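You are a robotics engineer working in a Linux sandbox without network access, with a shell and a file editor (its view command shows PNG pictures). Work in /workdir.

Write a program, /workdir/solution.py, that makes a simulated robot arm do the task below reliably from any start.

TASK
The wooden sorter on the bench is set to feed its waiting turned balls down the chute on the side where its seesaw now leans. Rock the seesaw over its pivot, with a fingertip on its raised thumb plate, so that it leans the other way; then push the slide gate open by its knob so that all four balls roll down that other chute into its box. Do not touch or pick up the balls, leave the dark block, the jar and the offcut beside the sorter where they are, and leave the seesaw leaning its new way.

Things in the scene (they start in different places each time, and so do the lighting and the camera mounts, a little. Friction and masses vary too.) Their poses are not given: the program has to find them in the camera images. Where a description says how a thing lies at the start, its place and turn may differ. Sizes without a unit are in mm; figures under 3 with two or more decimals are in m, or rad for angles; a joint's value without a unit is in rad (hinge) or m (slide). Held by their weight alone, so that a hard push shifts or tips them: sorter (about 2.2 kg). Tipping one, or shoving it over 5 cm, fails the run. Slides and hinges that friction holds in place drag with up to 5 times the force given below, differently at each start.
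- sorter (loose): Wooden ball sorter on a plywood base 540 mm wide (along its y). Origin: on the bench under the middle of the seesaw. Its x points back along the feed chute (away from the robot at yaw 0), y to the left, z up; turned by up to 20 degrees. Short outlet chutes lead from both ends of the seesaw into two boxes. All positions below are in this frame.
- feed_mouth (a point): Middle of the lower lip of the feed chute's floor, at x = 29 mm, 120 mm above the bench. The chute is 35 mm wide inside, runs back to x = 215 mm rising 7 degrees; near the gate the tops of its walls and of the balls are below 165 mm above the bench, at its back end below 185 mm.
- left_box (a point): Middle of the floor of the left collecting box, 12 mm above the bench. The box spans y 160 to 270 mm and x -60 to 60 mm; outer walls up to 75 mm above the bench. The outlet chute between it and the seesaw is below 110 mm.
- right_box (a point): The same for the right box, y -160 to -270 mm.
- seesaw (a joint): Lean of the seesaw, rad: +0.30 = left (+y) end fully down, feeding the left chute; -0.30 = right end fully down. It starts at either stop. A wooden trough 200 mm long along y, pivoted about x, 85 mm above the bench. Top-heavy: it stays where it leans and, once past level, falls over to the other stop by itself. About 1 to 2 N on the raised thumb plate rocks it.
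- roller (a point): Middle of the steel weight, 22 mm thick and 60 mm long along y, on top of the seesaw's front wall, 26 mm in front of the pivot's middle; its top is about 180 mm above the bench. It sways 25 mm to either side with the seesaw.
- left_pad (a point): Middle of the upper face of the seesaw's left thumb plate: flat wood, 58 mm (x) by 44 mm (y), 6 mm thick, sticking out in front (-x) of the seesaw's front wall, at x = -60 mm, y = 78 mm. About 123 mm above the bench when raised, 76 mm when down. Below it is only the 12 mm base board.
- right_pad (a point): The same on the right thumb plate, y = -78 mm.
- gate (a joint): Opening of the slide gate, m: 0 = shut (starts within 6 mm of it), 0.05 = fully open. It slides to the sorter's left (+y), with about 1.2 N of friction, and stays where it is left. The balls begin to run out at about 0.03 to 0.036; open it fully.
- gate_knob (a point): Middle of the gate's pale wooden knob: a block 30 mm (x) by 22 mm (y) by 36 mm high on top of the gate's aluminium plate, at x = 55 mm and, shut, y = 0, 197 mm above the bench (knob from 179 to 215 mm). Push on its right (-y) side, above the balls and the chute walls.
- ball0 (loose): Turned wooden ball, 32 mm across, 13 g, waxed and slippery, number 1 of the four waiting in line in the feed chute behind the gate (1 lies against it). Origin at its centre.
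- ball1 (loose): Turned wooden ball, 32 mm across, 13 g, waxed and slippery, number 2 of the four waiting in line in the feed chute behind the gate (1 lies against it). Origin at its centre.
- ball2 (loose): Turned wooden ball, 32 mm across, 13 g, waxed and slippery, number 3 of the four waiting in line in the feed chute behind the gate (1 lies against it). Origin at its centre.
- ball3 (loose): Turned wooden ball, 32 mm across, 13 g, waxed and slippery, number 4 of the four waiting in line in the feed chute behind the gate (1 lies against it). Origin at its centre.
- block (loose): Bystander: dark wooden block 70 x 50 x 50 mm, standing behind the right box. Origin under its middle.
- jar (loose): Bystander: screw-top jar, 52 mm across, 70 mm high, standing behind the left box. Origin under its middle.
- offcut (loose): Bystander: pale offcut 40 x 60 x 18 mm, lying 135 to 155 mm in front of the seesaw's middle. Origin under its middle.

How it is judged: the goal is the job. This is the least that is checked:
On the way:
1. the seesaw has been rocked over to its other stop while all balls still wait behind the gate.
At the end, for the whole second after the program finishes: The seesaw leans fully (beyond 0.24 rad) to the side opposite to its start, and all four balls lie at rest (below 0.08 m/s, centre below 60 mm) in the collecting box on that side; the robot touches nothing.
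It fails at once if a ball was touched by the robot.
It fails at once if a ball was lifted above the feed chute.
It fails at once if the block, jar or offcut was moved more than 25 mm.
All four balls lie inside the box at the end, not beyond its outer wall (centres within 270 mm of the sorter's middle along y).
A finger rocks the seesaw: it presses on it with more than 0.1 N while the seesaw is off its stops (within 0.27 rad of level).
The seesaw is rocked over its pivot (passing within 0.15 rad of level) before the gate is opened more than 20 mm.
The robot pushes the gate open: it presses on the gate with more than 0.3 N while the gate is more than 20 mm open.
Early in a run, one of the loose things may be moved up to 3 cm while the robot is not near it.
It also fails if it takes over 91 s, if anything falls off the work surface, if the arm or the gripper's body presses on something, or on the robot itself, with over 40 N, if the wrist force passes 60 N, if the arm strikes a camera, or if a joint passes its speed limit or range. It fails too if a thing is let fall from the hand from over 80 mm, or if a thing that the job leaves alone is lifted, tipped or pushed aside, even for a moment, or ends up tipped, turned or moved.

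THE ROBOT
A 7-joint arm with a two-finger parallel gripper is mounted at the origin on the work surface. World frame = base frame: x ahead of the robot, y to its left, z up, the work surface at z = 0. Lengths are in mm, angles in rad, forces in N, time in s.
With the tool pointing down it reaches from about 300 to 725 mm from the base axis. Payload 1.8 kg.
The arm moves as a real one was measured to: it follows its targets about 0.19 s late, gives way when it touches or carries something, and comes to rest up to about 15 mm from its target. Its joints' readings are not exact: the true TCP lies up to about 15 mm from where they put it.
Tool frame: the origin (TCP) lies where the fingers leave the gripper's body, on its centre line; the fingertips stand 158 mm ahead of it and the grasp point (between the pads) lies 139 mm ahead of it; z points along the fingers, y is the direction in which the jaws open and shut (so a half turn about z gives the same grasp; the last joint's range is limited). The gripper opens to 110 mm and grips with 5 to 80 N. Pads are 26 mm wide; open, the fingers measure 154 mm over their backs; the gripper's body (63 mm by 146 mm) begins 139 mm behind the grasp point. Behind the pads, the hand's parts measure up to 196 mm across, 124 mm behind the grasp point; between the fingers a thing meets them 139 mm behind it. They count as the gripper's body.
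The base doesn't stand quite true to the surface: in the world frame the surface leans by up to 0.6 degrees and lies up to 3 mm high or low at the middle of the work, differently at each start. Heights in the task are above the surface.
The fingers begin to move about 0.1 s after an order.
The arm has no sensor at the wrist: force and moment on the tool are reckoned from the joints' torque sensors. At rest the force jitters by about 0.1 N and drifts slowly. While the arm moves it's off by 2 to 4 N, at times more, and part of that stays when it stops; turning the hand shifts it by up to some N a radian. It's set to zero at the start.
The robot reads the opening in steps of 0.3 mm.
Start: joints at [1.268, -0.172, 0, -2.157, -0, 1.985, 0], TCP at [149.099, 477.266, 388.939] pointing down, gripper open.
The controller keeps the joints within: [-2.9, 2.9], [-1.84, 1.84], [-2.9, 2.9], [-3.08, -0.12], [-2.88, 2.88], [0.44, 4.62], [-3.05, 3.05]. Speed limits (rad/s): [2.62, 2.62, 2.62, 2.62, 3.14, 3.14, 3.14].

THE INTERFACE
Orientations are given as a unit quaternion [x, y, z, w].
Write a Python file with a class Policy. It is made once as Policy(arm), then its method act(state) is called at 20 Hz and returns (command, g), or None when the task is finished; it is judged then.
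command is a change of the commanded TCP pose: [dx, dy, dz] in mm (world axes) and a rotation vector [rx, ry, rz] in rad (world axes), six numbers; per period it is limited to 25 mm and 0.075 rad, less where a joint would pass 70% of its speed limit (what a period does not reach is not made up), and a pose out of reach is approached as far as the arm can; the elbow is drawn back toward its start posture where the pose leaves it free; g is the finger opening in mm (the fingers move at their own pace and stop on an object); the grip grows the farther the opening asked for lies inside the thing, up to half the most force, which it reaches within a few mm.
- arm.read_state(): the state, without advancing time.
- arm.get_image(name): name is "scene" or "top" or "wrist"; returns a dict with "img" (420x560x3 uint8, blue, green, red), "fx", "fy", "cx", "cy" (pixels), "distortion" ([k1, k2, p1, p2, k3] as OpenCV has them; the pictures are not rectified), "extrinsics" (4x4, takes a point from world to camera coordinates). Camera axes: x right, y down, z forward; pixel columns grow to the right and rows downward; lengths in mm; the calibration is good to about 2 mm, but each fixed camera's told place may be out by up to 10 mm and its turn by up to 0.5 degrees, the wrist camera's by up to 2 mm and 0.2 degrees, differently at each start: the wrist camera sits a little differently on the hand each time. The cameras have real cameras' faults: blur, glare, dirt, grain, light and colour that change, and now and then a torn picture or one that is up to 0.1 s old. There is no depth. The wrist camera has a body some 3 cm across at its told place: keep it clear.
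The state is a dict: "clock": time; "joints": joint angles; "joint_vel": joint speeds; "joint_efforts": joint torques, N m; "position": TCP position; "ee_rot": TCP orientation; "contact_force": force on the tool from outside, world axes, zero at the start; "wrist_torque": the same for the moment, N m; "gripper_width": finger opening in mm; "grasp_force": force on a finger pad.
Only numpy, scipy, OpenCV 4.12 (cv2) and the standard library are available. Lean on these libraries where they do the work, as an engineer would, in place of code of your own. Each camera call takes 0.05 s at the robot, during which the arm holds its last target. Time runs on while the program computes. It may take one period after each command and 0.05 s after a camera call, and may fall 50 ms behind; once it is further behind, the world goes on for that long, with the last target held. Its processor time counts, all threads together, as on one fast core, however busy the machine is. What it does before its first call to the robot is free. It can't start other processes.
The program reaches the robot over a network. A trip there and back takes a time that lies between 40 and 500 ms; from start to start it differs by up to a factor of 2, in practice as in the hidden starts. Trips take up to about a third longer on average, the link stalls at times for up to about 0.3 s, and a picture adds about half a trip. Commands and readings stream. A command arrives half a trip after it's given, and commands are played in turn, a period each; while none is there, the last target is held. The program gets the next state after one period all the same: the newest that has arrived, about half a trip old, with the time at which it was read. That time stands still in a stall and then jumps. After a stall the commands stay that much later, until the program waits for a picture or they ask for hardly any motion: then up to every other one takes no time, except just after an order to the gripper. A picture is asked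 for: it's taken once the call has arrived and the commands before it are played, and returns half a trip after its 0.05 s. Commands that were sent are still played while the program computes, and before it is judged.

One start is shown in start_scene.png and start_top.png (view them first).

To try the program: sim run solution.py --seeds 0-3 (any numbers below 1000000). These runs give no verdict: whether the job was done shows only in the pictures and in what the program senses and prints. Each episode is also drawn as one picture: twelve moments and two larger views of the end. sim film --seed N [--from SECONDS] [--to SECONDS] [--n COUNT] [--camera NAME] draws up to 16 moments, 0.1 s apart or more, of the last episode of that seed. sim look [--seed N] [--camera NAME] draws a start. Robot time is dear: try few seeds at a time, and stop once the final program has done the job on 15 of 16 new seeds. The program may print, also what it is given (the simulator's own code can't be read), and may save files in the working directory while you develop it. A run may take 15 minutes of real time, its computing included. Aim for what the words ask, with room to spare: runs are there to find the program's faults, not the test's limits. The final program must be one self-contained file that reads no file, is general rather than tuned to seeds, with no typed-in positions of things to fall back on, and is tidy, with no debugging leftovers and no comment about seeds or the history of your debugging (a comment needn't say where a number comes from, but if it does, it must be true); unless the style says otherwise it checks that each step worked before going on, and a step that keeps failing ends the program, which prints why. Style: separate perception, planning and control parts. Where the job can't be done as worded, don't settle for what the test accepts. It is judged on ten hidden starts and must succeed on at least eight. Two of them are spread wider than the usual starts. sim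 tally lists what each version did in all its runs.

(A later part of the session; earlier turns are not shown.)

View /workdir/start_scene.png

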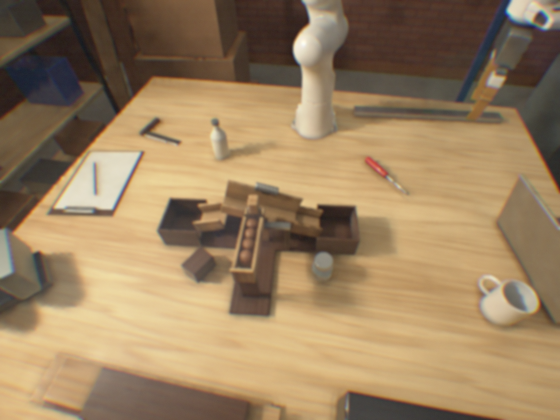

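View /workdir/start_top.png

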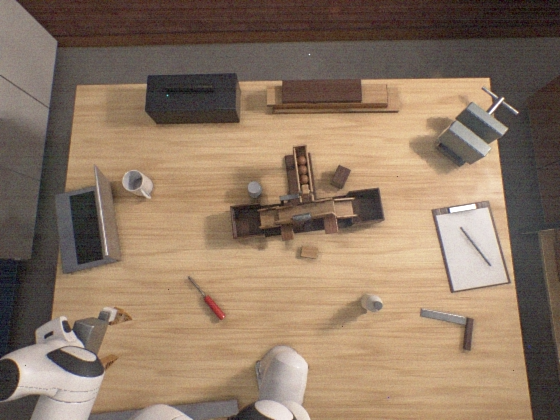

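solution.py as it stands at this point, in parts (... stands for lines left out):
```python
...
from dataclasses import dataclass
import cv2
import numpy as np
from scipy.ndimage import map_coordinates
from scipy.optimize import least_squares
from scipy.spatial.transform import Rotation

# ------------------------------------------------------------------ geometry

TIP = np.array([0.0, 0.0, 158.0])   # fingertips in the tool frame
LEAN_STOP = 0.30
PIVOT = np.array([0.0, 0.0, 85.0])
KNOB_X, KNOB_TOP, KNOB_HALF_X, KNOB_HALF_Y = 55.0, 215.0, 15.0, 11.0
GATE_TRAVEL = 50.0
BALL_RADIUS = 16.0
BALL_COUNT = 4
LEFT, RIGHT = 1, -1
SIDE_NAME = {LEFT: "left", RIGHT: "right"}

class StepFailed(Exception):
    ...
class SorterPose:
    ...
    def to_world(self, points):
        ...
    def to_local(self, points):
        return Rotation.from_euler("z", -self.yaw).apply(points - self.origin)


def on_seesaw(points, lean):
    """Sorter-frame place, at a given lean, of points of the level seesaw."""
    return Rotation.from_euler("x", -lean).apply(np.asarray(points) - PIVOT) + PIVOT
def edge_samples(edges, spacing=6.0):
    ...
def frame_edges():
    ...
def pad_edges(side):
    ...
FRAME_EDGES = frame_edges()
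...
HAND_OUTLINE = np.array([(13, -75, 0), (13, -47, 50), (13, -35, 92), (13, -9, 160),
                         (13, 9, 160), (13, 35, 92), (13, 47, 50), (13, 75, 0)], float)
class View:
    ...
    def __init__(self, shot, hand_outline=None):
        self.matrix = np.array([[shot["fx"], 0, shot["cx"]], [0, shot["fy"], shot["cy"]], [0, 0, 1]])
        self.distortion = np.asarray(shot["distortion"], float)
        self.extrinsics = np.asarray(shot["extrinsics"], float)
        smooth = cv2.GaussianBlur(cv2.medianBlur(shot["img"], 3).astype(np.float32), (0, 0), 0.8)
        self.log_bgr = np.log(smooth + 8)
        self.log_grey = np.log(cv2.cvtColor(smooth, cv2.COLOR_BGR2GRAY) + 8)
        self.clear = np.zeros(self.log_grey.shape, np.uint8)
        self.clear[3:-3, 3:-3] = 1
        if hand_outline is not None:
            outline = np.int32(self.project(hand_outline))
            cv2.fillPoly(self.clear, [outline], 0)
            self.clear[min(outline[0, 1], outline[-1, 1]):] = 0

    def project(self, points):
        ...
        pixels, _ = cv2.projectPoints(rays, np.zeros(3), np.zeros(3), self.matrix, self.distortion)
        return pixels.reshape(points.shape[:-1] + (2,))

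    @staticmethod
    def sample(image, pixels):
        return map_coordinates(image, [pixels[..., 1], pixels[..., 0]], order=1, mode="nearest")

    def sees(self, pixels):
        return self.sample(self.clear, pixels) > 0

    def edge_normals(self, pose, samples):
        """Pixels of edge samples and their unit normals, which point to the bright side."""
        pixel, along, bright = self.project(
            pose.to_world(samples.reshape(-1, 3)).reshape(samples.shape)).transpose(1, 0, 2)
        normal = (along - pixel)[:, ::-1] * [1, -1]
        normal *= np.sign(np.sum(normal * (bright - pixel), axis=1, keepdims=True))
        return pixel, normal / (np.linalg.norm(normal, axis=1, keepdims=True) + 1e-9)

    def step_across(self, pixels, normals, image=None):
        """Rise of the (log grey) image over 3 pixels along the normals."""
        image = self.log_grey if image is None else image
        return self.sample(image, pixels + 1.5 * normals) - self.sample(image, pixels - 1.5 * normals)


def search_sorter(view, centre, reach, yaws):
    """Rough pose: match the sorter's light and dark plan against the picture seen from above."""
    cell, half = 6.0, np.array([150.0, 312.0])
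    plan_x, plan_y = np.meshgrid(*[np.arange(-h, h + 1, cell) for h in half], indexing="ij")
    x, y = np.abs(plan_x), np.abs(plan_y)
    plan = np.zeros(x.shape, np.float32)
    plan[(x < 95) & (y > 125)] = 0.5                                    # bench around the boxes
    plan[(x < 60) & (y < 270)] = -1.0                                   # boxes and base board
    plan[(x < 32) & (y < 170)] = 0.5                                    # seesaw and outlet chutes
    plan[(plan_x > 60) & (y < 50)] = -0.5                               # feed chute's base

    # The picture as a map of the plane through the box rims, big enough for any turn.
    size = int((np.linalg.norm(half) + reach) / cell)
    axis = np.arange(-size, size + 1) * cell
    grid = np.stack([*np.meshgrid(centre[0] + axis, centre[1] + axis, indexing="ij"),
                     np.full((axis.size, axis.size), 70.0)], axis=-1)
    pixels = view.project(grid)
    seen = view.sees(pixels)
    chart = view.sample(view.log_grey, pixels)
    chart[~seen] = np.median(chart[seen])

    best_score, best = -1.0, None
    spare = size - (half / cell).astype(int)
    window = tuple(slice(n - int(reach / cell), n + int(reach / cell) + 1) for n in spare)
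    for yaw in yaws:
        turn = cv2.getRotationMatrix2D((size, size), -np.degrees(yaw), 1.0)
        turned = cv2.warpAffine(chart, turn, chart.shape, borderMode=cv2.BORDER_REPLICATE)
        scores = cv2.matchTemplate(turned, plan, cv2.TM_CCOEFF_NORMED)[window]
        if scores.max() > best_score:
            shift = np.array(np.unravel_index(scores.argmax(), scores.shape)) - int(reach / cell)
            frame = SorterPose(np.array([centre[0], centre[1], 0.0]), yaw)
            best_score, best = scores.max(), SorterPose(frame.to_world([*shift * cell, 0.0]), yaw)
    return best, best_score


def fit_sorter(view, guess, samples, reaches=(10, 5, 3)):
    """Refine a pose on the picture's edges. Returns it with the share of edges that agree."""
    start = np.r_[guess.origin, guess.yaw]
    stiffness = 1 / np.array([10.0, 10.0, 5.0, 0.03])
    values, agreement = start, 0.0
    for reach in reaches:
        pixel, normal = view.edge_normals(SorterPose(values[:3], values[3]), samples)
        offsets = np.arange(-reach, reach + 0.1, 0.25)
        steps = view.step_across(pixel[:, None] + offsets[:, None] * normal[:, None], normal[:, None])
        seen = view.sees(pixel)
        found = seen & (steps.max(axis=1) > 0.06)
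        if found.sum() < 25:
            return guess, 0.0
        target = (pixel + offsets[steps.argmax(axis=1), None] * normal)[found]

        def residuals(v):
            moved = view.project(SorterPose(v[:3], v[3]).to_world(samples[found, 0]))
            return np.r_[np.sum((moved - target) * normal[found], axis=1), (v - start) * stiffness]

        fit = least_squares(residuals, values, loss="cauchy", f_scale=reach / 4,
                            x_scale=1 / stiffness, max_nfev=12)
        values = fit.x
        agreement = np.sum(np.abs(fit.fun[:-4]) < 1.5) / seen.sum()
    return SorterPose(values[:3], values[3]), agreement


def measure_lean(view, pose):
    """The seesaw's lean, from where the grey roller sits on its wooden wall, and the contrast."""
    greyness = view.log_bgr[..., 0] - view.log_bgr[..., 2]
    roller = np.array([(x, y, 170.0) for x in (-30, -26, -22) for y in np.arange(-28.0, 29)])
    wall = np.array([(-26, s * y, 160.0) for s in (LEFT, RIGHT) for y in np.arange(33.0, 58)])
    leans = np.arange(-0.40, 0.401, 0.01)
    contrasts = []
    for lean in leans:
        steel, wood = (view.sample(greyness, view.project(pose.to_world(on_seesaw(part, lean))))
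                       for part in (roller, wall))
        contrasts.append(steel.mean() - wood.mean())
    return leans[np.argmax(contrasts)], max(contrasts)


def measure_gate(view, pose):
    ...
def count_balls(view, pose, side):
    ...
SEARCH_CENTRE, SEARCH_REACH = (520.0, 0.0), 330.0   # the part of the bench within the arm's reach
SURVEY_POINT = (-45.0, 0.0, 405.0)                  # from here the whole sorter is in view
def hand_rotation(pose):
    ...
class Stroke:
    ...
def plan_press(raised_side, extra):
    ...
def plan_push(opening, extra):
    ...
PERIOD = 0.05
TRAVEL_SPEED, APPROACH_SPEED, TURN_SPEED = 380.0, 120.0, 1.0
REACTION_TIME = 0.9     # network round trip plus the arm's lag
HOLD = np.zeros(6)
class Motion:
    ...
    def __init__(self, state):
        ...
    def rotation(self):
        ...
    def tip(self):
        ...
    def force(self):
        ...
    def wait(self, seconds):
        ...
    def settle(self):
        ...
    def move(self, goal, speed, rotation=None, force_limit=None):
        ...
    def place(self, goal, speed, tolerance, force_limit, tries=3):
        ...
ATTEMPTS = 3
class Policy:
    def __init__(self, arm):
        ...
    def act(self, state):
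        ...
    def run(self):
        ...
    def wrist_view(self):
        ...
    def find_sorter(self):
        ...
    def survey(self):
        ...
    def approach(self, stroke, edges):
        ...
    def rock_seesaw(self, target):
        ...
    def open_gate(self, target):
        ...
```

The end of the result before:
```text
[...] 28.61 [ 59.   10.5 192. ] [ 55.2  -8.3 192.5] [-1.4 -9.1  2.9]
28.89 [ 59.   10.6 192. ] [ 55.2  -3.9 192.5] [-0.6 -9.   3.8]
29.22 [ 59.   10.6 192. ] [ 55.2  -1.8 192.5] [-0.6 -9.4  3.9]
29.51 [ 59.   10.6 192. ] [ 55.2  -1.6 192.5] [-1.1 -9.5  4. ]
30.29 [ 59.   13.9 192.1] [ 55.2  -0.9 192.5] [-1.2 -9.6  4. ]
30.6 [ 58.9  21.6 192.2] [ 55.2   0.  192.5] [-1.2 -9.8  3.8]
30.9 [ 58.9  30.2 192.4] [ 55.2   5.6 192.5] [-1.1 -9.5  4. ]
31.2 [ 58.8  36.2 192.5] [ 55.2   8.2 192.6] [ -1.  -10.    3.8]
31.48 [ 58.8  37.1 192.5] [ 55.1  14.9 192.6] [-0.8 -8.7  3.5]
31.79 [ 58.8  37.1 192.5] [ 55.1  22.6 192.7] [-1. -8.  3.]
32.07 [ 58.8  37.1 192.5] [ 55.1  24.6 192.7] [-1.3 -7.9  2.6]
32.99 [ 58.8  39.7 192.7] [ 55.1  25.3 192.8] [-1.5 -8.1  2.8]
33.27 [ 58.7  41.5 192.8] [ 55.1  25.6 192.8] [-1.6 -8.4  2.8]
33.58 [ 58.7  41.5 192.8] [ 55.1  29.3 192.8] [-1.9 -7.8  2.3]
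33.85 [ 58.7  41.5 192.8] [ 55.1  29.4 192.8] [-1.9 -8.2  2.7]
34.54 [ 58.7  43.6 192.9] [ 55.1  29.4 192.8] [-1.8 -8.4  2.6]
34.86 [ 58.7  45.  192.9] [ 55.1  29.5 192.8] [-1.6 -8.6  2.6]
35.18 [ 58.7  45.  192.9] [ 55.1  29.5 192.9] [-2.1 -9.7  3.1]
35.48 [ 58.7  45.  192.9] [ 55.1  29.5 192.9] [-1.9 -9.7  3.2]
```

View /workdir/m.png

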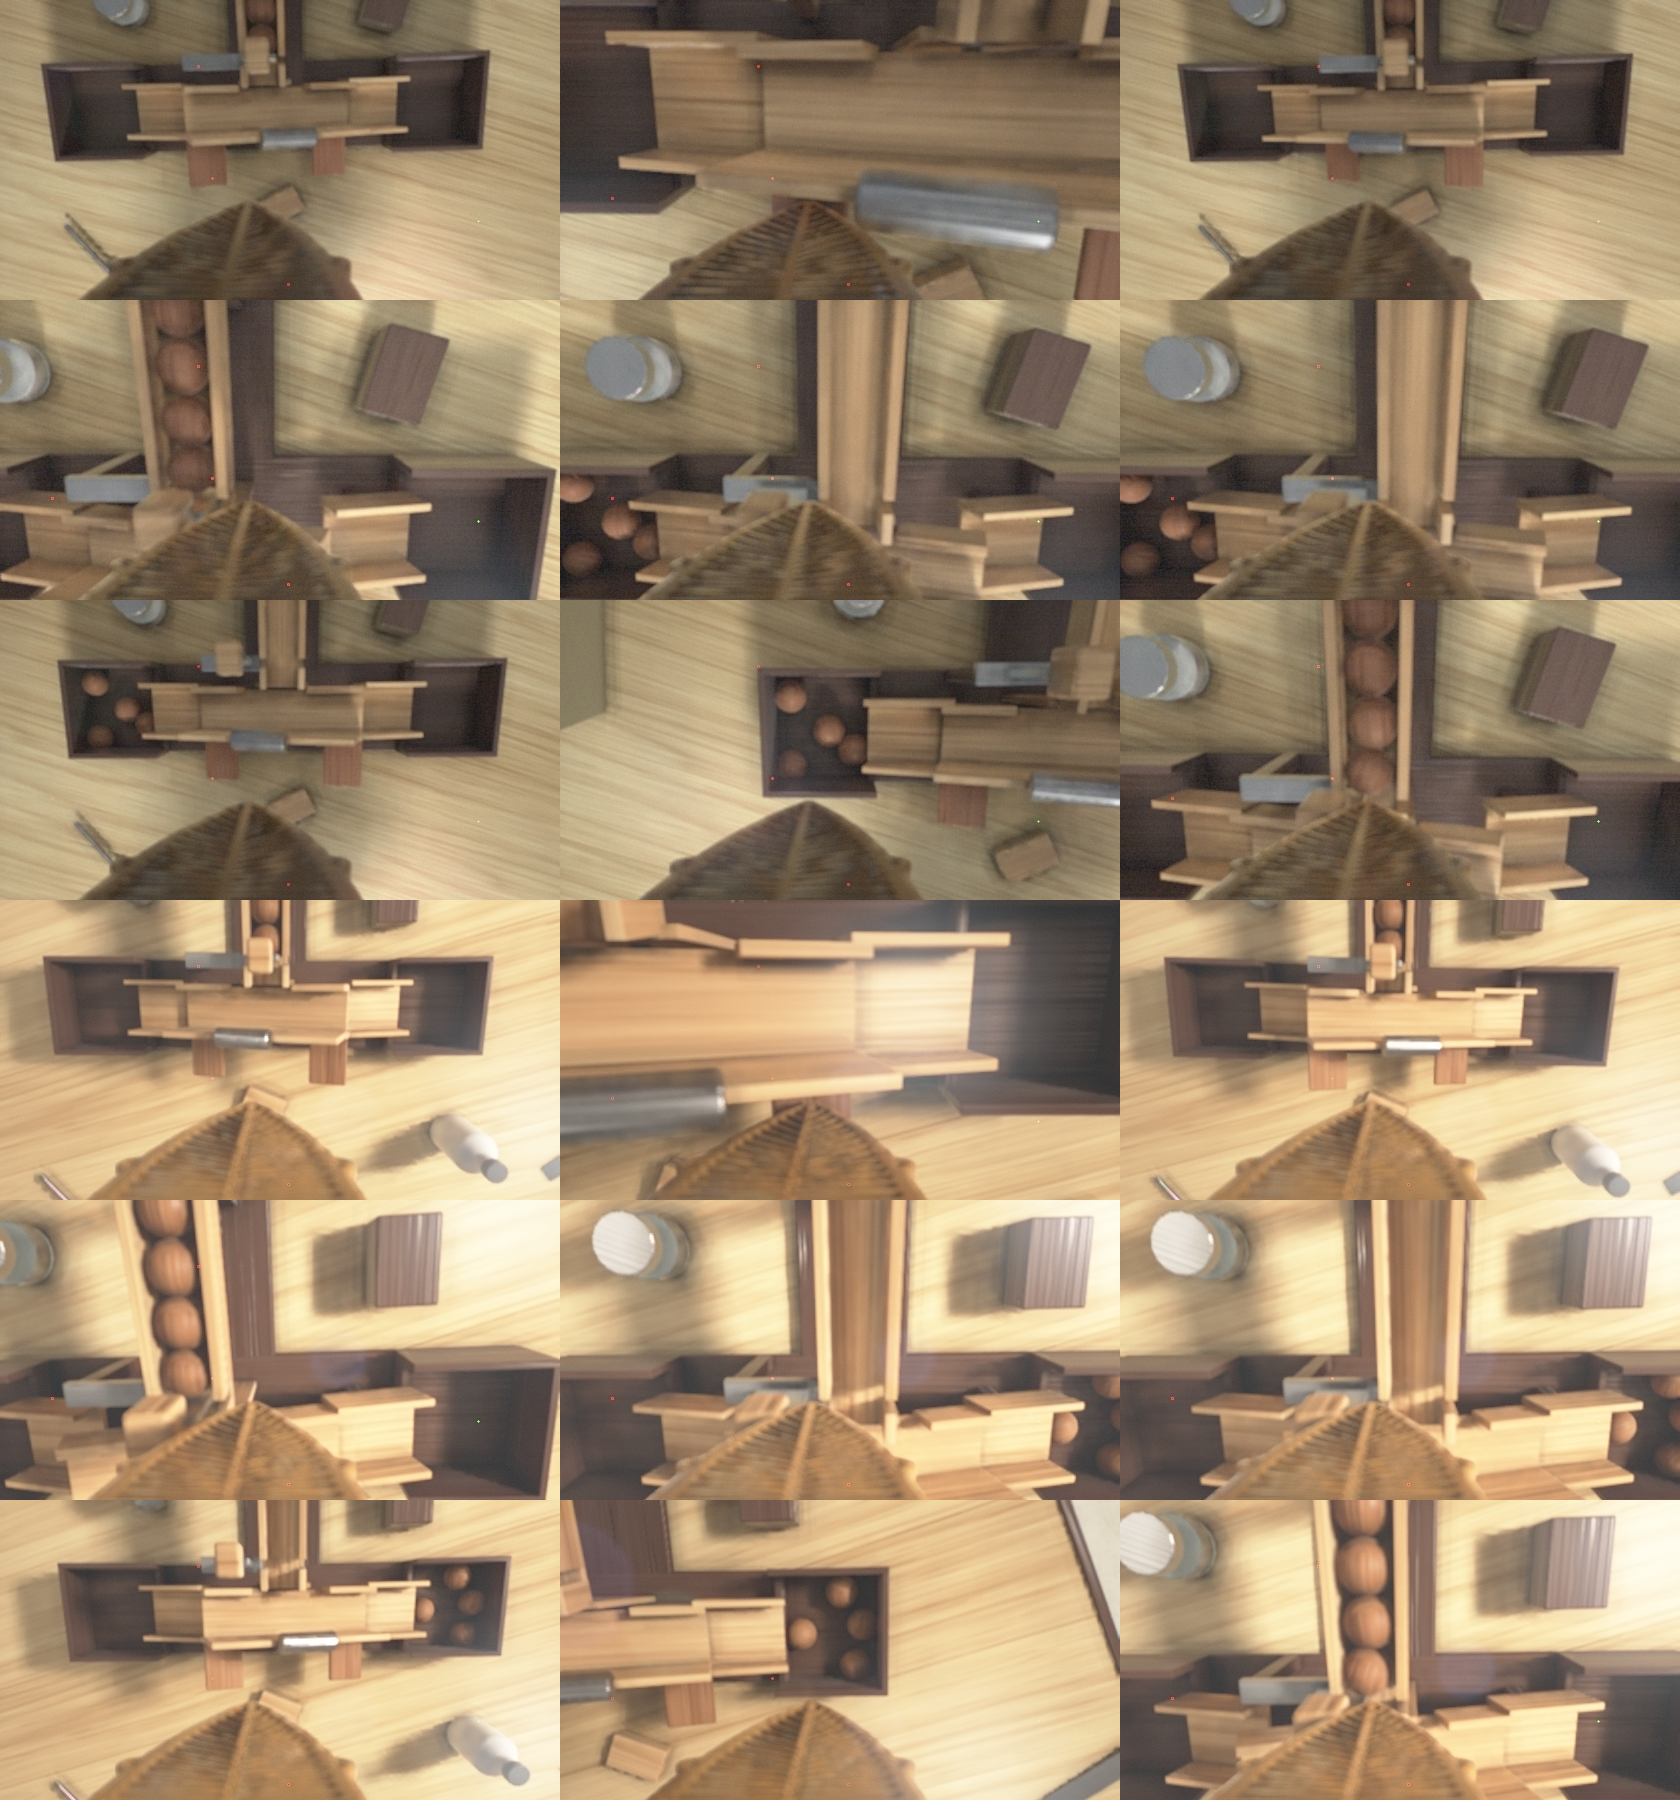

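```bash
cd /workdir; cat > t3.py <<'E'
import pickle,sys
from solution import *
np.set_printoptions(precision=2,suppress=True,linewidth=170)
ims=[]
for f in ['d/r_1799223829618.pkl','d/r_1799223828543.pkl']:
    sh,log=pickle.load(open(f,'rb'))
    for i in (2,12):
        s=sh[i];v=View(s['shot'],Rotation.from_quat(s['st']['ee_rot']).apply(HAND_OUTLINE)+s['st']['position'])
        p,a=fit_sorter(v,SorterPose(*s['pose']),FRAME_EDGES)
        l=np.sign(measure_lean(v,p)[0])*.3
        F=6;im=cv2.resize(s['shot']['img'],None,fx=F,fy=F,interpolation=cv2.INTER_CUBIC)
        P=np.r_[on_seesaw([(x,y,z) for x,z in((-37,170),(-26,181),(-15,170)) for y in(-30,30)],l),pad_edges(np.sign(l))[:,0],FRAME_EDGES[:,0],[(x,y+(50 if i>5 else 0),215) for x in(40,70) for y in(-11,11)],[(53,y,122) for y in range(25,98,6)]]
        for q in v.project(p.to_world(P)): cv2.circle(im,tuple(np.int32((q+.5)*F)),3,(0,255,0),-1)
        ims.append(im[20*F:200*F,180*F:370*F])
cv2.imwrite('m.png',np.vstack([np.hstack(ims[:2]),np.hstack(ims[2:])]))
E
python3 t3.py
```

View /workdir/m.png

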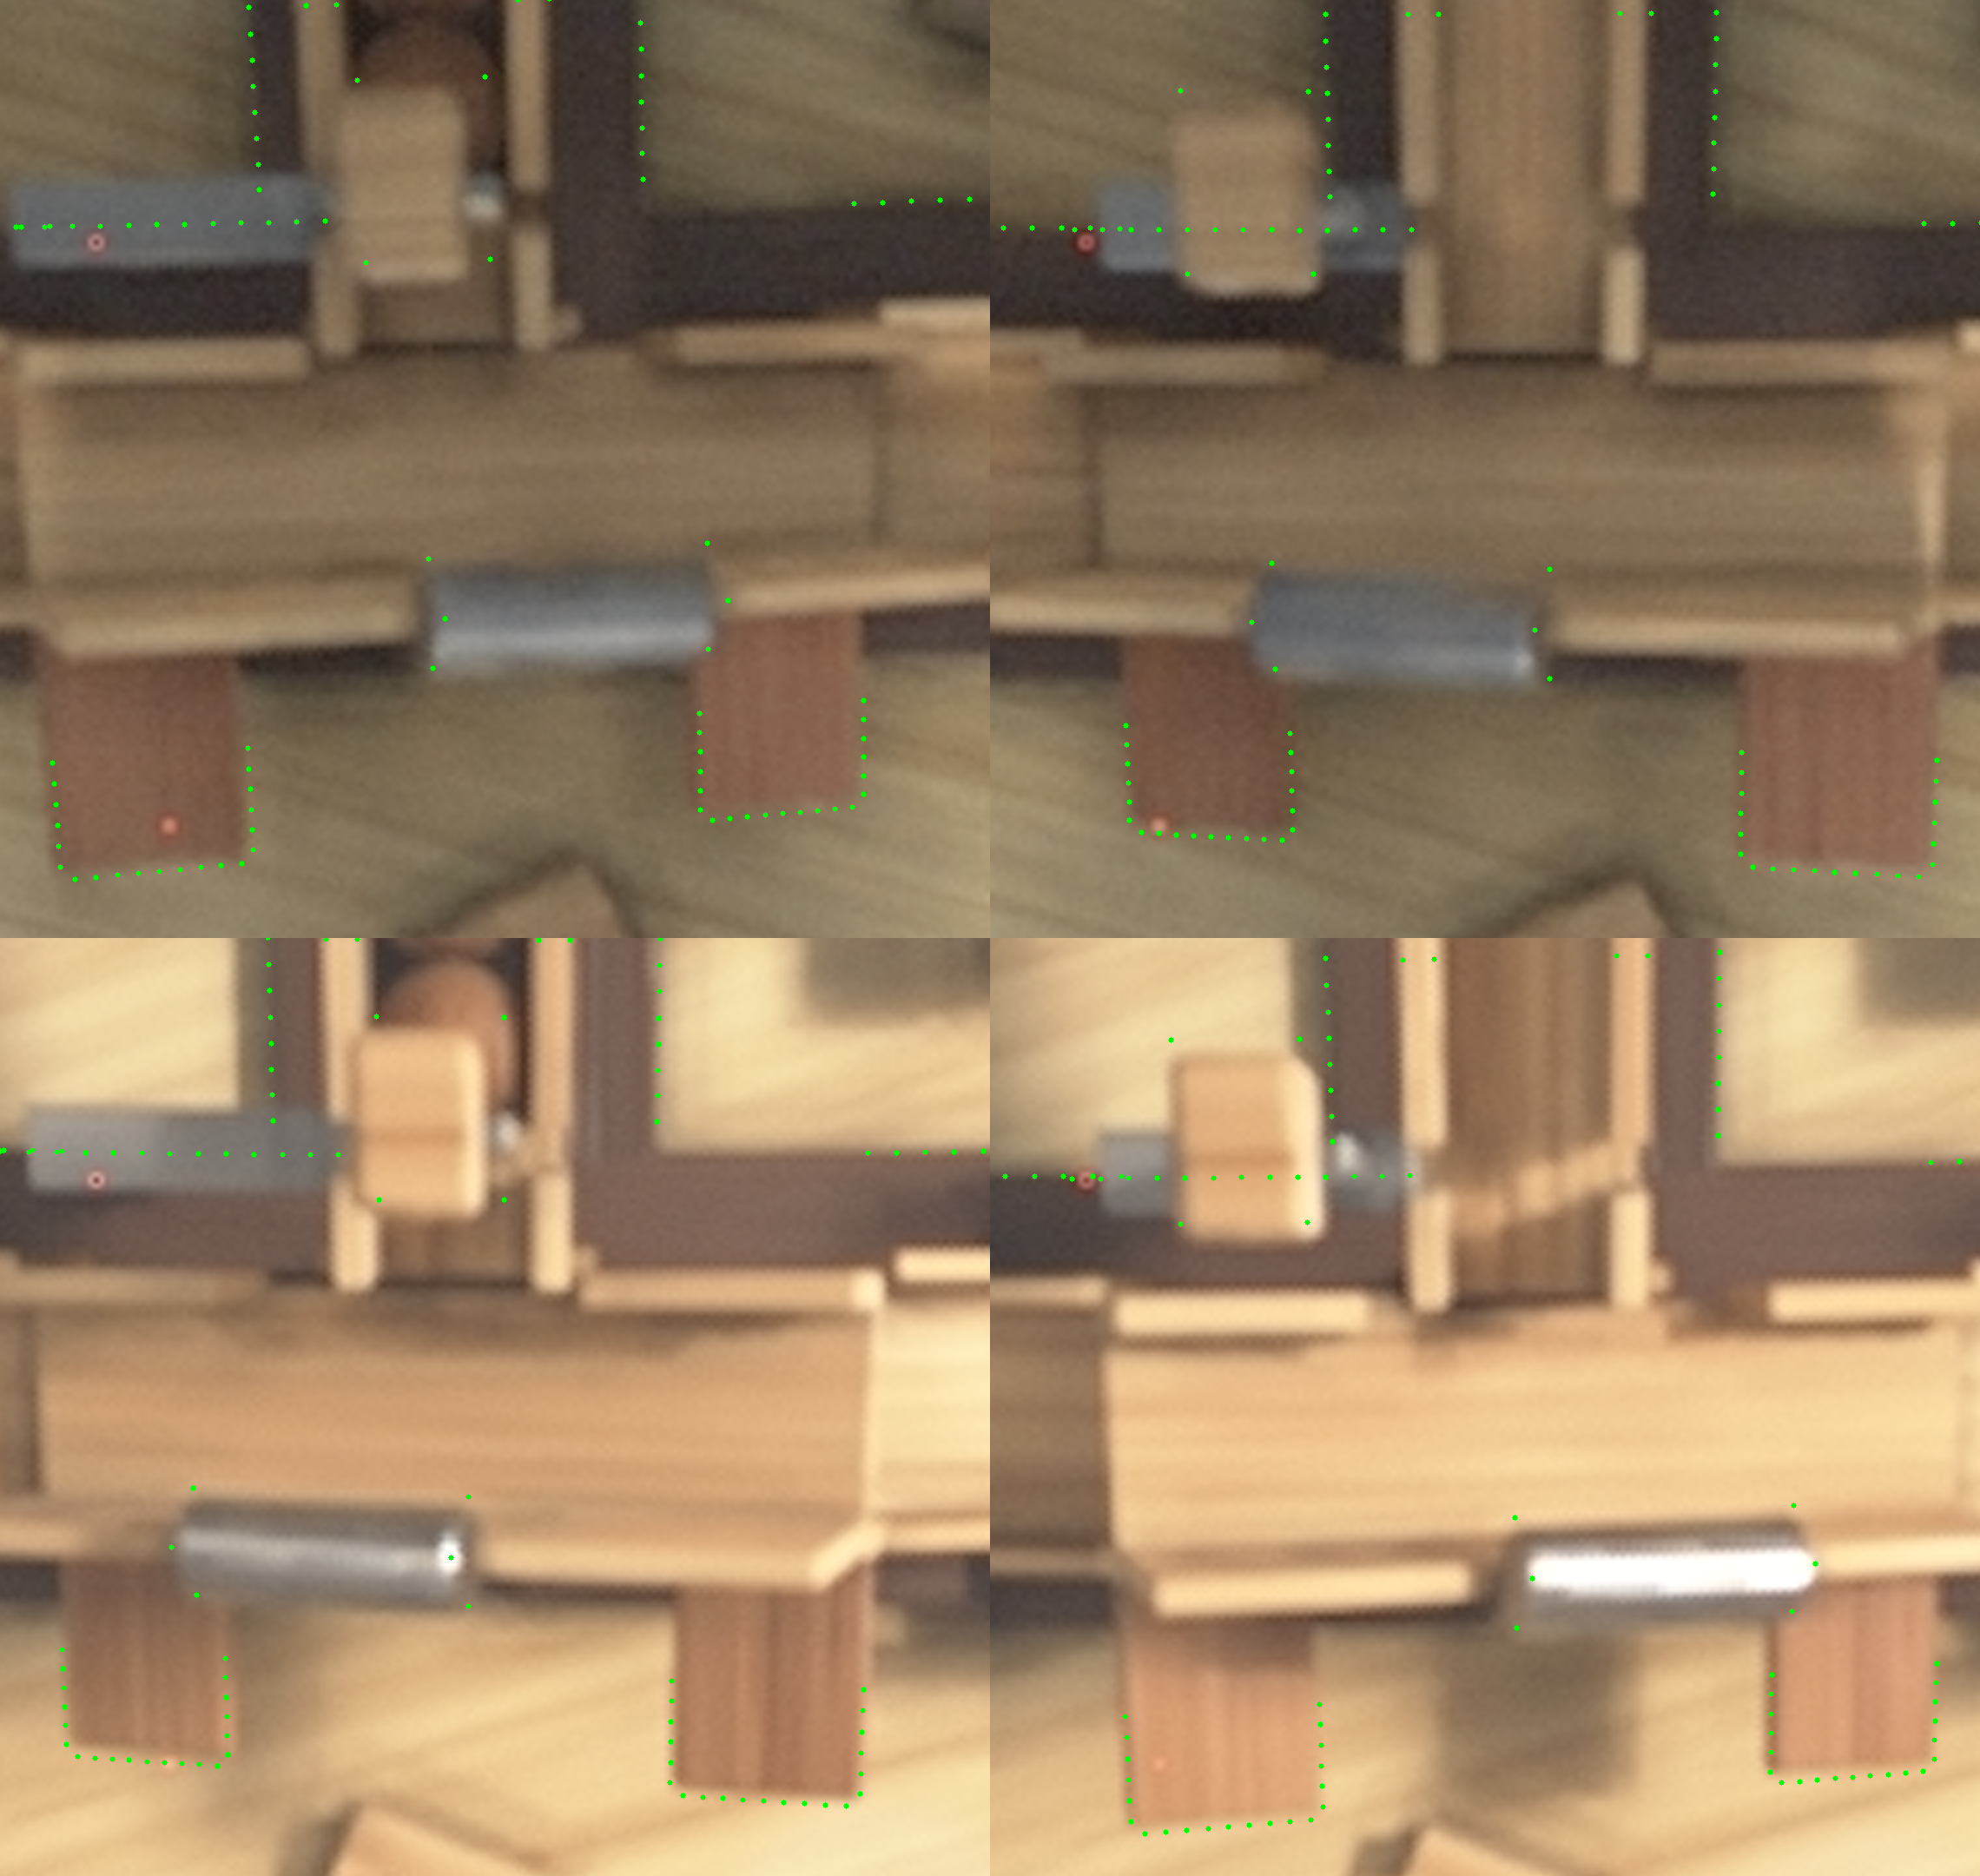

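```bash
cd /workdir; python3 - <<'E'
s=open('solution.py').read()
s=s[:s.index('def measure_lean')]
s=s.replace("KNOB_X, KNOB_TOP, KNOB_HALF_X, KNOB_HALF_Y = 55.0, 215.0, 15.0, 11.0","KNOB_X, KNOB_TOP, KNOB_HALF_Y = 55.0, 215.0, 11.0")
s=s.replace('''        self.log_bgr = np.log(smooth + 8)
        self.log_grey = np.log(cv2.cvtColor(smooth, cv2.COLOR_BGR2GRAY) + 8)
        self.clear = np.zeros(self.log_grey.shape, np.uint8)
''','''        # Logarithms, so that differences do not depend on how strong the light is.
        blue, self.brightness, self.red = cv2.split(np.log(smooth + 8))
        self.greyness = blue - self.red     # high on metal, low on wood
        self.clear = np.zeros(self.brightness.shape, np.uint8)
''')
s=s.replace('''    def step_across(self, pixels, normals, image=None):
        """Rise of the (log grey) image over 3 pixels along the normals."""
        image = self.log_grey if image is None else image
        return self.sample(image, pixels + 1.5 * normals) - self.sample(image, pixels - 1.5 * normals)
''','''    def step_across(self, pixels, normals):
        """Rise of the brightness over 3 pixels along the normals."""
        return (self.sample(self.brightness, pixels + 1.5 * normals)
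                - self.sample(self.brightness, pixels - 1.5 * normals))
''')
s=s.replace('''    def sees(self''','''    def read(self, image, pose, points):
        """Values of an image at points given in the sorter's frame."""
        world = pose.to_world(points.reshape(-1, 3)).reshape(points.shape)
        return self.sample(image, self.project(world))

    def sees(self''')
s=s.replace("view.log_grey","view.brightness").replace("    return best, best_score\n","    return best\n")
s=s.replace('''"""Rough pose: match the sorter's light and dark plan against the picture seen from above."""''','''"""Rough pose within `reach` of `centre`: match the sorter's light and dark plan to the picture."""''')
s=s.replace("best_score, best = -1.0, None","best_score, best = -np.inf, None")
s=s.replace("    chart[~seen] = np.median(chart[seen])","    chart[~seen] = np.median(view.brightness)")
s=s.replace("reaches=(10, 5, 3)","reaches=(12, 6, 3)")
s+='''def relocate_sorter(view, last, samples):
    """Fit from the last known pose and from a fresh search around it, and keep the better fit."""
    searched = search_sorter(view, last.origin, 72.0, last.yaw + np.radians(np.arange(-16, 17, 2)))
    searched = SorterPose(np.r_[searched.origin[:2], last.origin[2]], searched.yaw)
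    return max((fit_sorter(view, guess, samples) for guess in (last, searched)), key=lambda fit: fit[1])


def lattice(xs, ys, z):
    return np.stack(np.meshgrid(xs, ys, [float(z)], indexing="ij"), axis=-1)[:, :, 0]


def measure_lean(view, pose):
    """The seesaw's lean, from where the ends of the steel roller are; None if it is not seen."""
    roller = lattice([-30, -26, -22], np.r_[-29:-15, 16:30], 170).reshape(-1, 3)
    beyond = lattice([-30, -26, -22], np.r_[-44:-30, 31:45], 170).reshape(-1, 3)
    leans = np.arange(-0.40, 0.401, 0.01)
    contrast = [view.read(view.greyness, pose, on_seesaw(roller, lean)).mean()
                - view.read(view.greyness, pose, on_seesaw(beyond, lean)).mean() for lean in leans]
    return leans[np.argmax(contrast)] if max(contrast) > MIN_COLOUR_CONTRAST else None


def measure_gate(view, pose):
    """The gate's opening, from where the wooden knob's left edge covers the metal rail below it;
    None if that edge is not seen. Near shut, the feed chute's wall may be taken for the knob."""
    ys = np.arange(15.0, 92.0)
    rail = lattice([50, 53, 56], ys, 122)
    profile = view.read(view.greyness, pose, rail).mean(axis=0)
    width = 7
    contrast = np.correlate(profile, np.r_[-np.ones(width), np.ones(width)] / width)
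    if contrast.max() < MIN_COLOUR_CONTRAST:
        return None
    edge = rail[1, contrast.argmax() + width] - [0, 0.5, 0]
    camera = pose.to_local(np.linalg.inv(view.extrinsics)[:3, 3])
    on_knob = camera + (edge - camera) * (KNOB_TOP - camera[2]) / (edge[2] - camera[2])
    return on_knob[1] - KNOB_HALF_Y


def count_balls(view, pose, side):
    """Number of balls in a box: ball-sized patches that are lighter and redder than its floor."""
    xs, ys = np.arange(-54.0, 55.0), np.arange(170.0, 265.0)
    cells = lattice(xs, side * ys, 12 + BALL_RADIUS)
    woodiness = view.read(view.red - view.greyness, pose, cells)
    woodiness -= np.percentile(woodiness, 35)
    x, y = np.meshgrid(xs, ys, indexing="ij")
    woodiness[(np.abs(np.abs(x) - 32) < 8) & (y < 182)] = 0     # ends of the outlet chute's walls
    disc = cv2.getStructuringElement(cv2.MORPH_ELLIPSE, (21, 21)).astype(np.float32)
    score = cv2.filter2D(woodiness, -1, disc / disc.sum(), borderType=cv2.BORDER_CONSTANT)
    peaks = []
    for _ in range(BALL_COUNT + 1):
        peak = np.unravel_index(score.argmax(), score.shape)
        peaks.append(score[peak])
        score[np.hypot(x - x[peak], y - y[peak]) < 1.6 * BALL_RADIUS] = 0
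    print(np.round(peaks, 2).tolist())
    return sum(peak > 0.22 for peak in peaks)


# ------------------------------------------------------------------ planning

WORK_CENTRE, WORK_REACH = (520.0, 0.0), 330.0   # the part of the bench that is searched
SURVEY_POINT = (-45.0, 0.0, 405.0)              # with the fingertips here the whole sorter is in view


def hand_rotation(pose):
    """Fingers down, jaws along the seesaw, wrist camera toward the feed chute."""
    return Rotation.from_euler("xz", [np.pi, pose.yaw])


def box_viewpoint(side):
    """Fingertip place that puts the wrist camera over a box, looking in under the outlet chute."""
    return (-35.0, side * 225.0 + 14.0, 265.0)


@dataclass(frozen=True)
class Stroke:
    """One push with the closed fingers. The waypoints are fingertip places in the sorter's frame."""
    hover: tuple
    start: tuple
    end: tuple
    give: float     # how far the arm is expected to give way under the load


def plan_press(raised_side, extra):
    """Press the raised thumb plate to well past level, from where the seesaw falls by itself."""
    x, y = -68.0, raised_side * 77.0
    return Stroke(hover=(x, y, 215.0), start=(x, y, 145.0), end=(x, y, 85.0 - extra), give=0.0)


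def plan_push(opening, extra):
    """Push the knob's right side with the back of a finger, above the gate's plate, to the stop."""
    height = 194.0
    finger_back = 10.0      # half the thickness of the closed fingers at the knob's top edge
    touch = -KNOB_HALF_Y - finger_back
    y = touch + opening - 20.0
    return Stroke(hover=(KNOB_X, y, 255.0), start=(KNOB_X, y, height),
                  end=(KNOB_X, touch + GATE_TRAVEL + 3.0 + extra, height), give=9.0)


# ------------------------------------------------------------------- control

PERIOD = 0.05
TRAVEL_SPEED, APPROACH_SPEED, PUSH_SPEED = 380.0, 120.0, 40.0   # peak speeds, mm/s
TURN_SPEED = 1.0
REACTION_TIME = 0.95                    # a slow network round trip plus the arm's lag
APPROACH_FORCE, PUSH_FORCE = 8.0, 14.0  # changes of force at which a move is given up
HOLD = np.zeros(6)


class Motion:
    """Fingertip moves, as generators that yield one command per period."""

    def __init__(self, state):
        self.state = state
        self.target, self.target_rotation = self.tip, self.rotation     # as commanded so far

    @property
    def rotation(self):
        return Rotation.from_quat(self.state["ee_rot"])

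    @property
    def tip(self):
        return self.state["position"] + self.rotation.apply(TIP)

    @property
    def force(self):
        return np.array(self.state["contact_force"])

    def wait(self, seconds):
        for _ in range(round(seconds / PERIOD)):
            yield HOLD

    def settle(self):
        """Wait until fresh readings show the arm at rest."""
        yield from self.wait(REACTION_TIME)
        still = 0
        for _ in range(40):
            clock, tip = self.state["clock"], self.tip
            yield HOLD
            elapsed = self.state["clock"] - clock
            if elapsed > 0:
                still = still + 1 if np.linalg.norm(self.tip - tip) < 6.0 * elapsed else 0
            if still >= 3:
                return

    def move(self, goal, speed, rotation=None, blocked=lambda: False):
        """Take the commanded fingertip smoothly to `goal`, stopping early once `blocked()`."""
        rotation = self.target_rotation if rotation is None else rotation
        shift = goal - self.target
        turn = (rotation * self.target_rotation.inv()).as_rotvec()
        duration = 1.5 * max(np.linalg.norm(shift) / speed, np.linalg.norm(turn) / TURN_SPEED, 0.2)
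        phase = np.linspace(0, 1, int(duration / PERIOD) + 2)
        for share in np.diff(3 * phase ** 2 - 2 * phase ** 3):
            if blocked():
                return
            turned = Rotation.from_rotvec(share * turn) * self.target_rotation
            tcp_step = share * shift + self.target_rotation.apply(TIP) - turned.apply(TIP)
            self.target, self.target_rotation = self.target + share * shift, turned
            yield np.r_[tcp_step, share * turn]

    def force_guard(self, limit):
        """A test of whether the force has since changed by more than `limit`."""
        free = self.force
        return lambda: np.linalg.norm(self.force - free) > limit

    def place(self, goal):
        """Bring the measured fingertip to `goal` through free space. Returns whether it got there."""
        blocked = self.force_guard(APPROACH_FORCE)
        for _ in range(4):
            yield from self.move(self.target + goal - self.tip, APPROACH_SPEED, blocked=blocked)
            yield from self.settle()
            if blocked():
                return False
            if np.linalg.norm(goal - self.tip) < 3.5:
                break
        return np.linalg.norm(goal - self.tip) < 6.0

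    def push(self, goal, give):
        """Push toward `goal`, making up what the arm gives way, until there or held just short."""
        blocked = self.force_guard(PUSH_FORCE)
        direction = (goal - self.tip) / np.linalg.norm(goal - self.tip)
        short = (goal - self.tip) @ direction
        for _ in range(4):
            yield from self.move(self.target + (short + give) * direction, PUSH_SPEED, blocked=blocked)
            yield from self.settle()
            before, short, give = short, (goal - self.tip) @ direction, 0.0
            print('push', self.state['clock'], round(short, 1))
            at_stop = short < 8.0 and before - short < 0.7
            if short < 2.0 or at_stop or blocked():
                return


# ---------------------------------------------------------------------- task

ATTEMPTS = 3
FULL_LEAN = 0.24
FULL_OPENING = 47.0
MAX_SHOVE = 20.0


class Policy:
    """Runs the steps in order, checking each in the wrist camera's pictures."""

    def __init__(self, arm):
        self.arm = arm
        self.motion = None
        self.pose = None        # latest estimate of the sorter's pose
        self.steps = self.run()

    def act(self, state):
        if self.motion is None:
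            self.motion = Motion(state)
        self.motion.state = state
        command = next(self.steps, None)
        return None if command is None else (command, 0.0)     # the fingers stay closed

    def run(self):
        try:
            self.find_sorter()
            lean, _ = yield from self.survey()
            side = RIGHT if lean > 0 else LEFT
            print(f"Seesaw leans {lean:+.2f} rad; the balls must go {SIDE_NAME[side]}.")
            yield from self.rock_seesaw(side)
            yield from self.open_gate(side)
            yield from self.check_balls(side)
        except StepFailed as failure:
            print(f"Stopped: {failure}.")

    def find_sorter(self):
        for _ in range(ATTEMPTS):
            view = View(self.arm.get_image("top"))
            guess = search_sorter(view, WORK_CENTRE, WORK_REACH, np.radians(np.arange(-42, 43, 3)))
            _, agreement = fit_sorter(view, guess, FRAME_EDGES, reaches=(4, 2, 2))
            print('top', guess, agreement)
            if agreement > MIN_AGREEMENT:
                self.pose = guess
                return
        raise StepFailed("the top camera does not show the sorter")

    def look_from(self, point):
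        """Take the fingertips to a point of the sorter's frame and return the wrist camera's view."""
        motion = self.motion
        yield from motion.move(self.pose.to_world(point), TRAVEL_SPEED, hand_rotation(self.pose))
        yield from motion.settle()
        return View(self.arm.get_image("wrist"), motion.rotation.apply(HAND_OUTLINE) + motion.state["position"])

    def survey(self):
        """Measure the sorter's pose from above it. Returns the seesaw's lean and the gate's opening."""
        for _ in range(ATTEMPTS + 1):
            view = yield from self.look_from(SURVEY_POINT)
            pose, agreement = relocate_sorter(view, self.pose, FRAME_EDGES)
            print('survey', self.motion.state['clock'], pose, agreement, measure_lean(view, pose), measure_gate(view, pose))
            if agreement < MIN_AGREEMENT:
                continue
            centred = pose.distance_to(self.pose) < 25.0
            self.pose = pose
            lean = measure_lean(view, pose)
            if centred and lean is not None:
                return lean, measure_gate(view, pose)
        raise StepFailed("the wrist camera does not show the sorter and its seesaw clearly")

    def perform(self, stroke, edges):
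        """Make a stroke and withdraw. It is left out if the sorter has moved or the way is blocked."""
        motion = self.motion
        view = yield from self.look_from(stroke.hover)
        pose, agreement = relocate_sorter(view, self.pose, edges)
        print('hover', self.motion.state['clock'], pose, agreement)
        if agreement > MIN_AGREEMENT:
            if pose.distance_to(self.pose) > 15.0 or abs(pose.origin[2] - self.pose.origin[2]) > 8.0:
                print("The sorter is not where it was measured; looking again.")
                return
            self.pose = pose
        above = motion.target
        if (yield from motion.place(self.pose.to_world(stroke.start))):
            clear = motion.target
            yield from motion.push(self.pose.to_world(stroke.end), stroke.give)
            yield from motion.move(clear, APPROACH_SPEED)
        else:
            print("The fingers did not reach the start of the stroke; withdrawing.")
        yield from motion.move(above, 2 * APPROACH_SPEED)

    def rock_seesaw(self, side):
        """Leave the seesaw's `side` end down."""
        for attempt in range(ATTEMPTS):
            yield from self.perform(plan_press(side, 3.0 * attempt), np.r_[FRAME_EDGES, pad_edges(-side)])
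            lean, _ = yield from self.survey()
            if side * lean > FULL_LEAN:
                print(f"Seesaw rocked over to {lean:+.2f} rad.")
                return
        raise StepFailed(f"the seesaw still leans {lean:+.2f} rad, so the gate is left shut")

    def open_gate(self, side):
        first_pose, opening = self.pose, None
        for attempt in range(ATTEMPTS):
            known = opening if opening is not None and opening > 20.0 else 0.0
            yield from self.perform(plan_push(known, 3.0 * attempt), FRAME_EDGES)
            lean, opening = yield from self.survey()
            if side * lean < 0:
                raise StepFailed("the seesaw has fallen back")
            if opening is not None and opening > FULL_OPENING:
                print(f"Gate open {opening:.0f} mm, seesaw at {lean:+.2f} rad.")
                return
            if self.pose.distance_to(first_pose) > MAX_SHOVE:
                raise StepFailed("the whole sorter slides when the knob is pushed")
        raise StepFailed("the gate is not seen fully open")

    def check_balls(self, side):
        for _ in range(ATTEMPTS):
            view = yield from self.look_from(box_viewpoint(side))
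            pose, agreement = fit_sorter(view, self.pose, FRAME_EDGES)
            count = count_balls(view, pose if agreement > MIN_AGREEMENT else self.pose, side)
            if count == BALL_COUNT:
                print(f"Done: {count} balls in the {SIDE_NAME[side]} box.")
                return
        raise StepFailed(f"{count} balls seen in the {SIDE_NAME[side]} box instead of {BALL_COUNT}")
'''
s=s.replace('''apply(points - self.origin)
''','''apply(points - self.origin)

    def distance_to(self, other):
        """How far apart two poses are along the bench."""
        return np.linalg.norm((self.origin - other.origin)[:2])
''')
s=s.replace('''perception

def edge_samples''','''perception

MIN_AGREEMENT = 0.5         # share of the model's edges that a fit must find
MIN_COLOUR_CONTRAST = 0.08  # least step in greyness between wood and metal


def edge_samples''')
open('solution.py','w').write(s)
E
cat > t4.py <<'E'
import pickle,sys
from solution import *
np.set_printoptions(precision=1,suppress=True,linewidth=170)
for f,side in [('d/r_1799223829618.pkl',1),('d/r_1799223828543.pkl',-1)]:
    sh,log=pickle.load(open(f,'rb'))
    for i in (1,2,3,5,6,12,13):
        s=sh[i];v=View(s['shot'],Rotation.from_quat(s['st']['ee_rot']).apply(HAND_OUTLINE)+s['st']['position'])
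        E=np.r_[FRAME_EDGES,pad_edges(-side)] if i==3 else FRAME_EDGES
        p,a=relocate_sorter(v,SorterPose(*s['pose']),E)
        print(i,p.origin,round(a,2),[relocate_sorter(v,SorterPose(s['pose'][0]+d,s['pose'][1]),E)[0].distance_to(p).round(1) for d in ([30,0,0],[-30,0,0],[0,30,0],[0,-30,0])])
        if i in(1,2,5,12): print('   ',measure_lean(v,p),measure_gate(v,p))
        if i>=12: print(count_balls(v,p,side))
        if i==12: print(count_balls(v,p,-side))
E
python3 t4.py
```

```text
1 [509.7 165.8   4.5] 0.93 [np.float64(0.0), np.float64(0.0), np.float64(0.0), np.float64(0.0)]
    -0.30999999999999994 10.51494379824269
2 [509.9 165.1   4.2] 0.93 [np.float64(0.0), np.float64(0.0), np.float64(0.0), np.float64(0.0)]
    -0.29999999999999993 7.298513264199315
3 [506.3 170.6   3.5] 0.81 [np.float64(0.0), np.float64(0.0), np.float64(0.0), np.float64(0.1)]
5 [509.7 165.1   4.4] 0.89 [np.float64(0.0), np.float64(0.0), np.float64(0.0), np.float64(0.0)]
    0.35000000000000064 7.854153454057865
6 [507.1 167.    5.8] 0.69 [np.float64(0.0), np.float64(0.0), np.float64(0.2), np.float64(0.0)]
12 [509.6 165.4   4.7] 0.92 [np.float64(0.0), np.float64(0.0), np.float64(0.0), np.float64(0.0)]
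    0.35000000000000064 11.042619426483625
[1.1100000143051147, 1.059999942779541, 0.7200000286102295, 0.6600000262260437, 0.4399999976158142]
5
[0.5699999928474426, 0.4399999976158142, 0.4399999976158142, 0.33000001311302185, 0.3199999928474426]
5
13 [506.2 172.    3.2] 0.72 [np.float64(0.3), np.float64(0.1), np.float64(0.2), np.float64(0.0)]
[1.159999966621399, 1.1100000143051147, 0.7599999904632568, 0.6600000262260437, 0.3199999928474426]
5
1 [ 484.2 -135.5    2.1] 0.86 [np.float64(0.0), np.float64(0.0), np.float64(0.0), np.float64(0.1)]
    0.3200000000000006 7.091870235314197
2 [ 483.7 -136.6    1.8] 0.86 [np.float64(0.0), np.float64(0.0), np.float64(0.0), np.float64(0.0)]
    0.3200000000000006 6.621184300627892
3 [ 482.5 -135.7    0.6] 0.84 [np.float64(0.0), np.float64(0.1), np.float64(0.0), np.float64(0.1)]
5 [ 482.6 -137.2    2. ] 0.84 [np.float64(0.0), np.float64(0.0), np.float64(0.0), np.float64(0.0)]
    -0.31999999999999995 6.482365482893478
6 [ 481.5 -135.5   -0.1] 0.65 [np.float64(0.4), np.float64(0.1), np.float64(0.0), np.float64(0.2)]
12 [ 483.2 -136.6    1.8] 0.86 [np.float64(0.1), np.float64(0.0), np.float64(0.1), np.float64(0.0)]
    -0.32999999999999996 50.87174740602179
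[1.1699999570846558, 0.9300000071525574, 0.7400000095367432, 0.6700000166893005, 0.5299999713897705]
5
[0.33000001311302185, 0.27000001072883606, 0.25999999046325684, 0.20999999344348907, 0.14000000059604645]
3
13 [ 479.5 -137.3   -9. ] 0.65 [np.float64(0.1), np.float64(0.1), np.float64(0.0), np.float64(0.1)]
[1.340000033378601, 1.0299999713897705, 0.6399999856948853, 0.550000011920929, 0.550000011920929]
5
```

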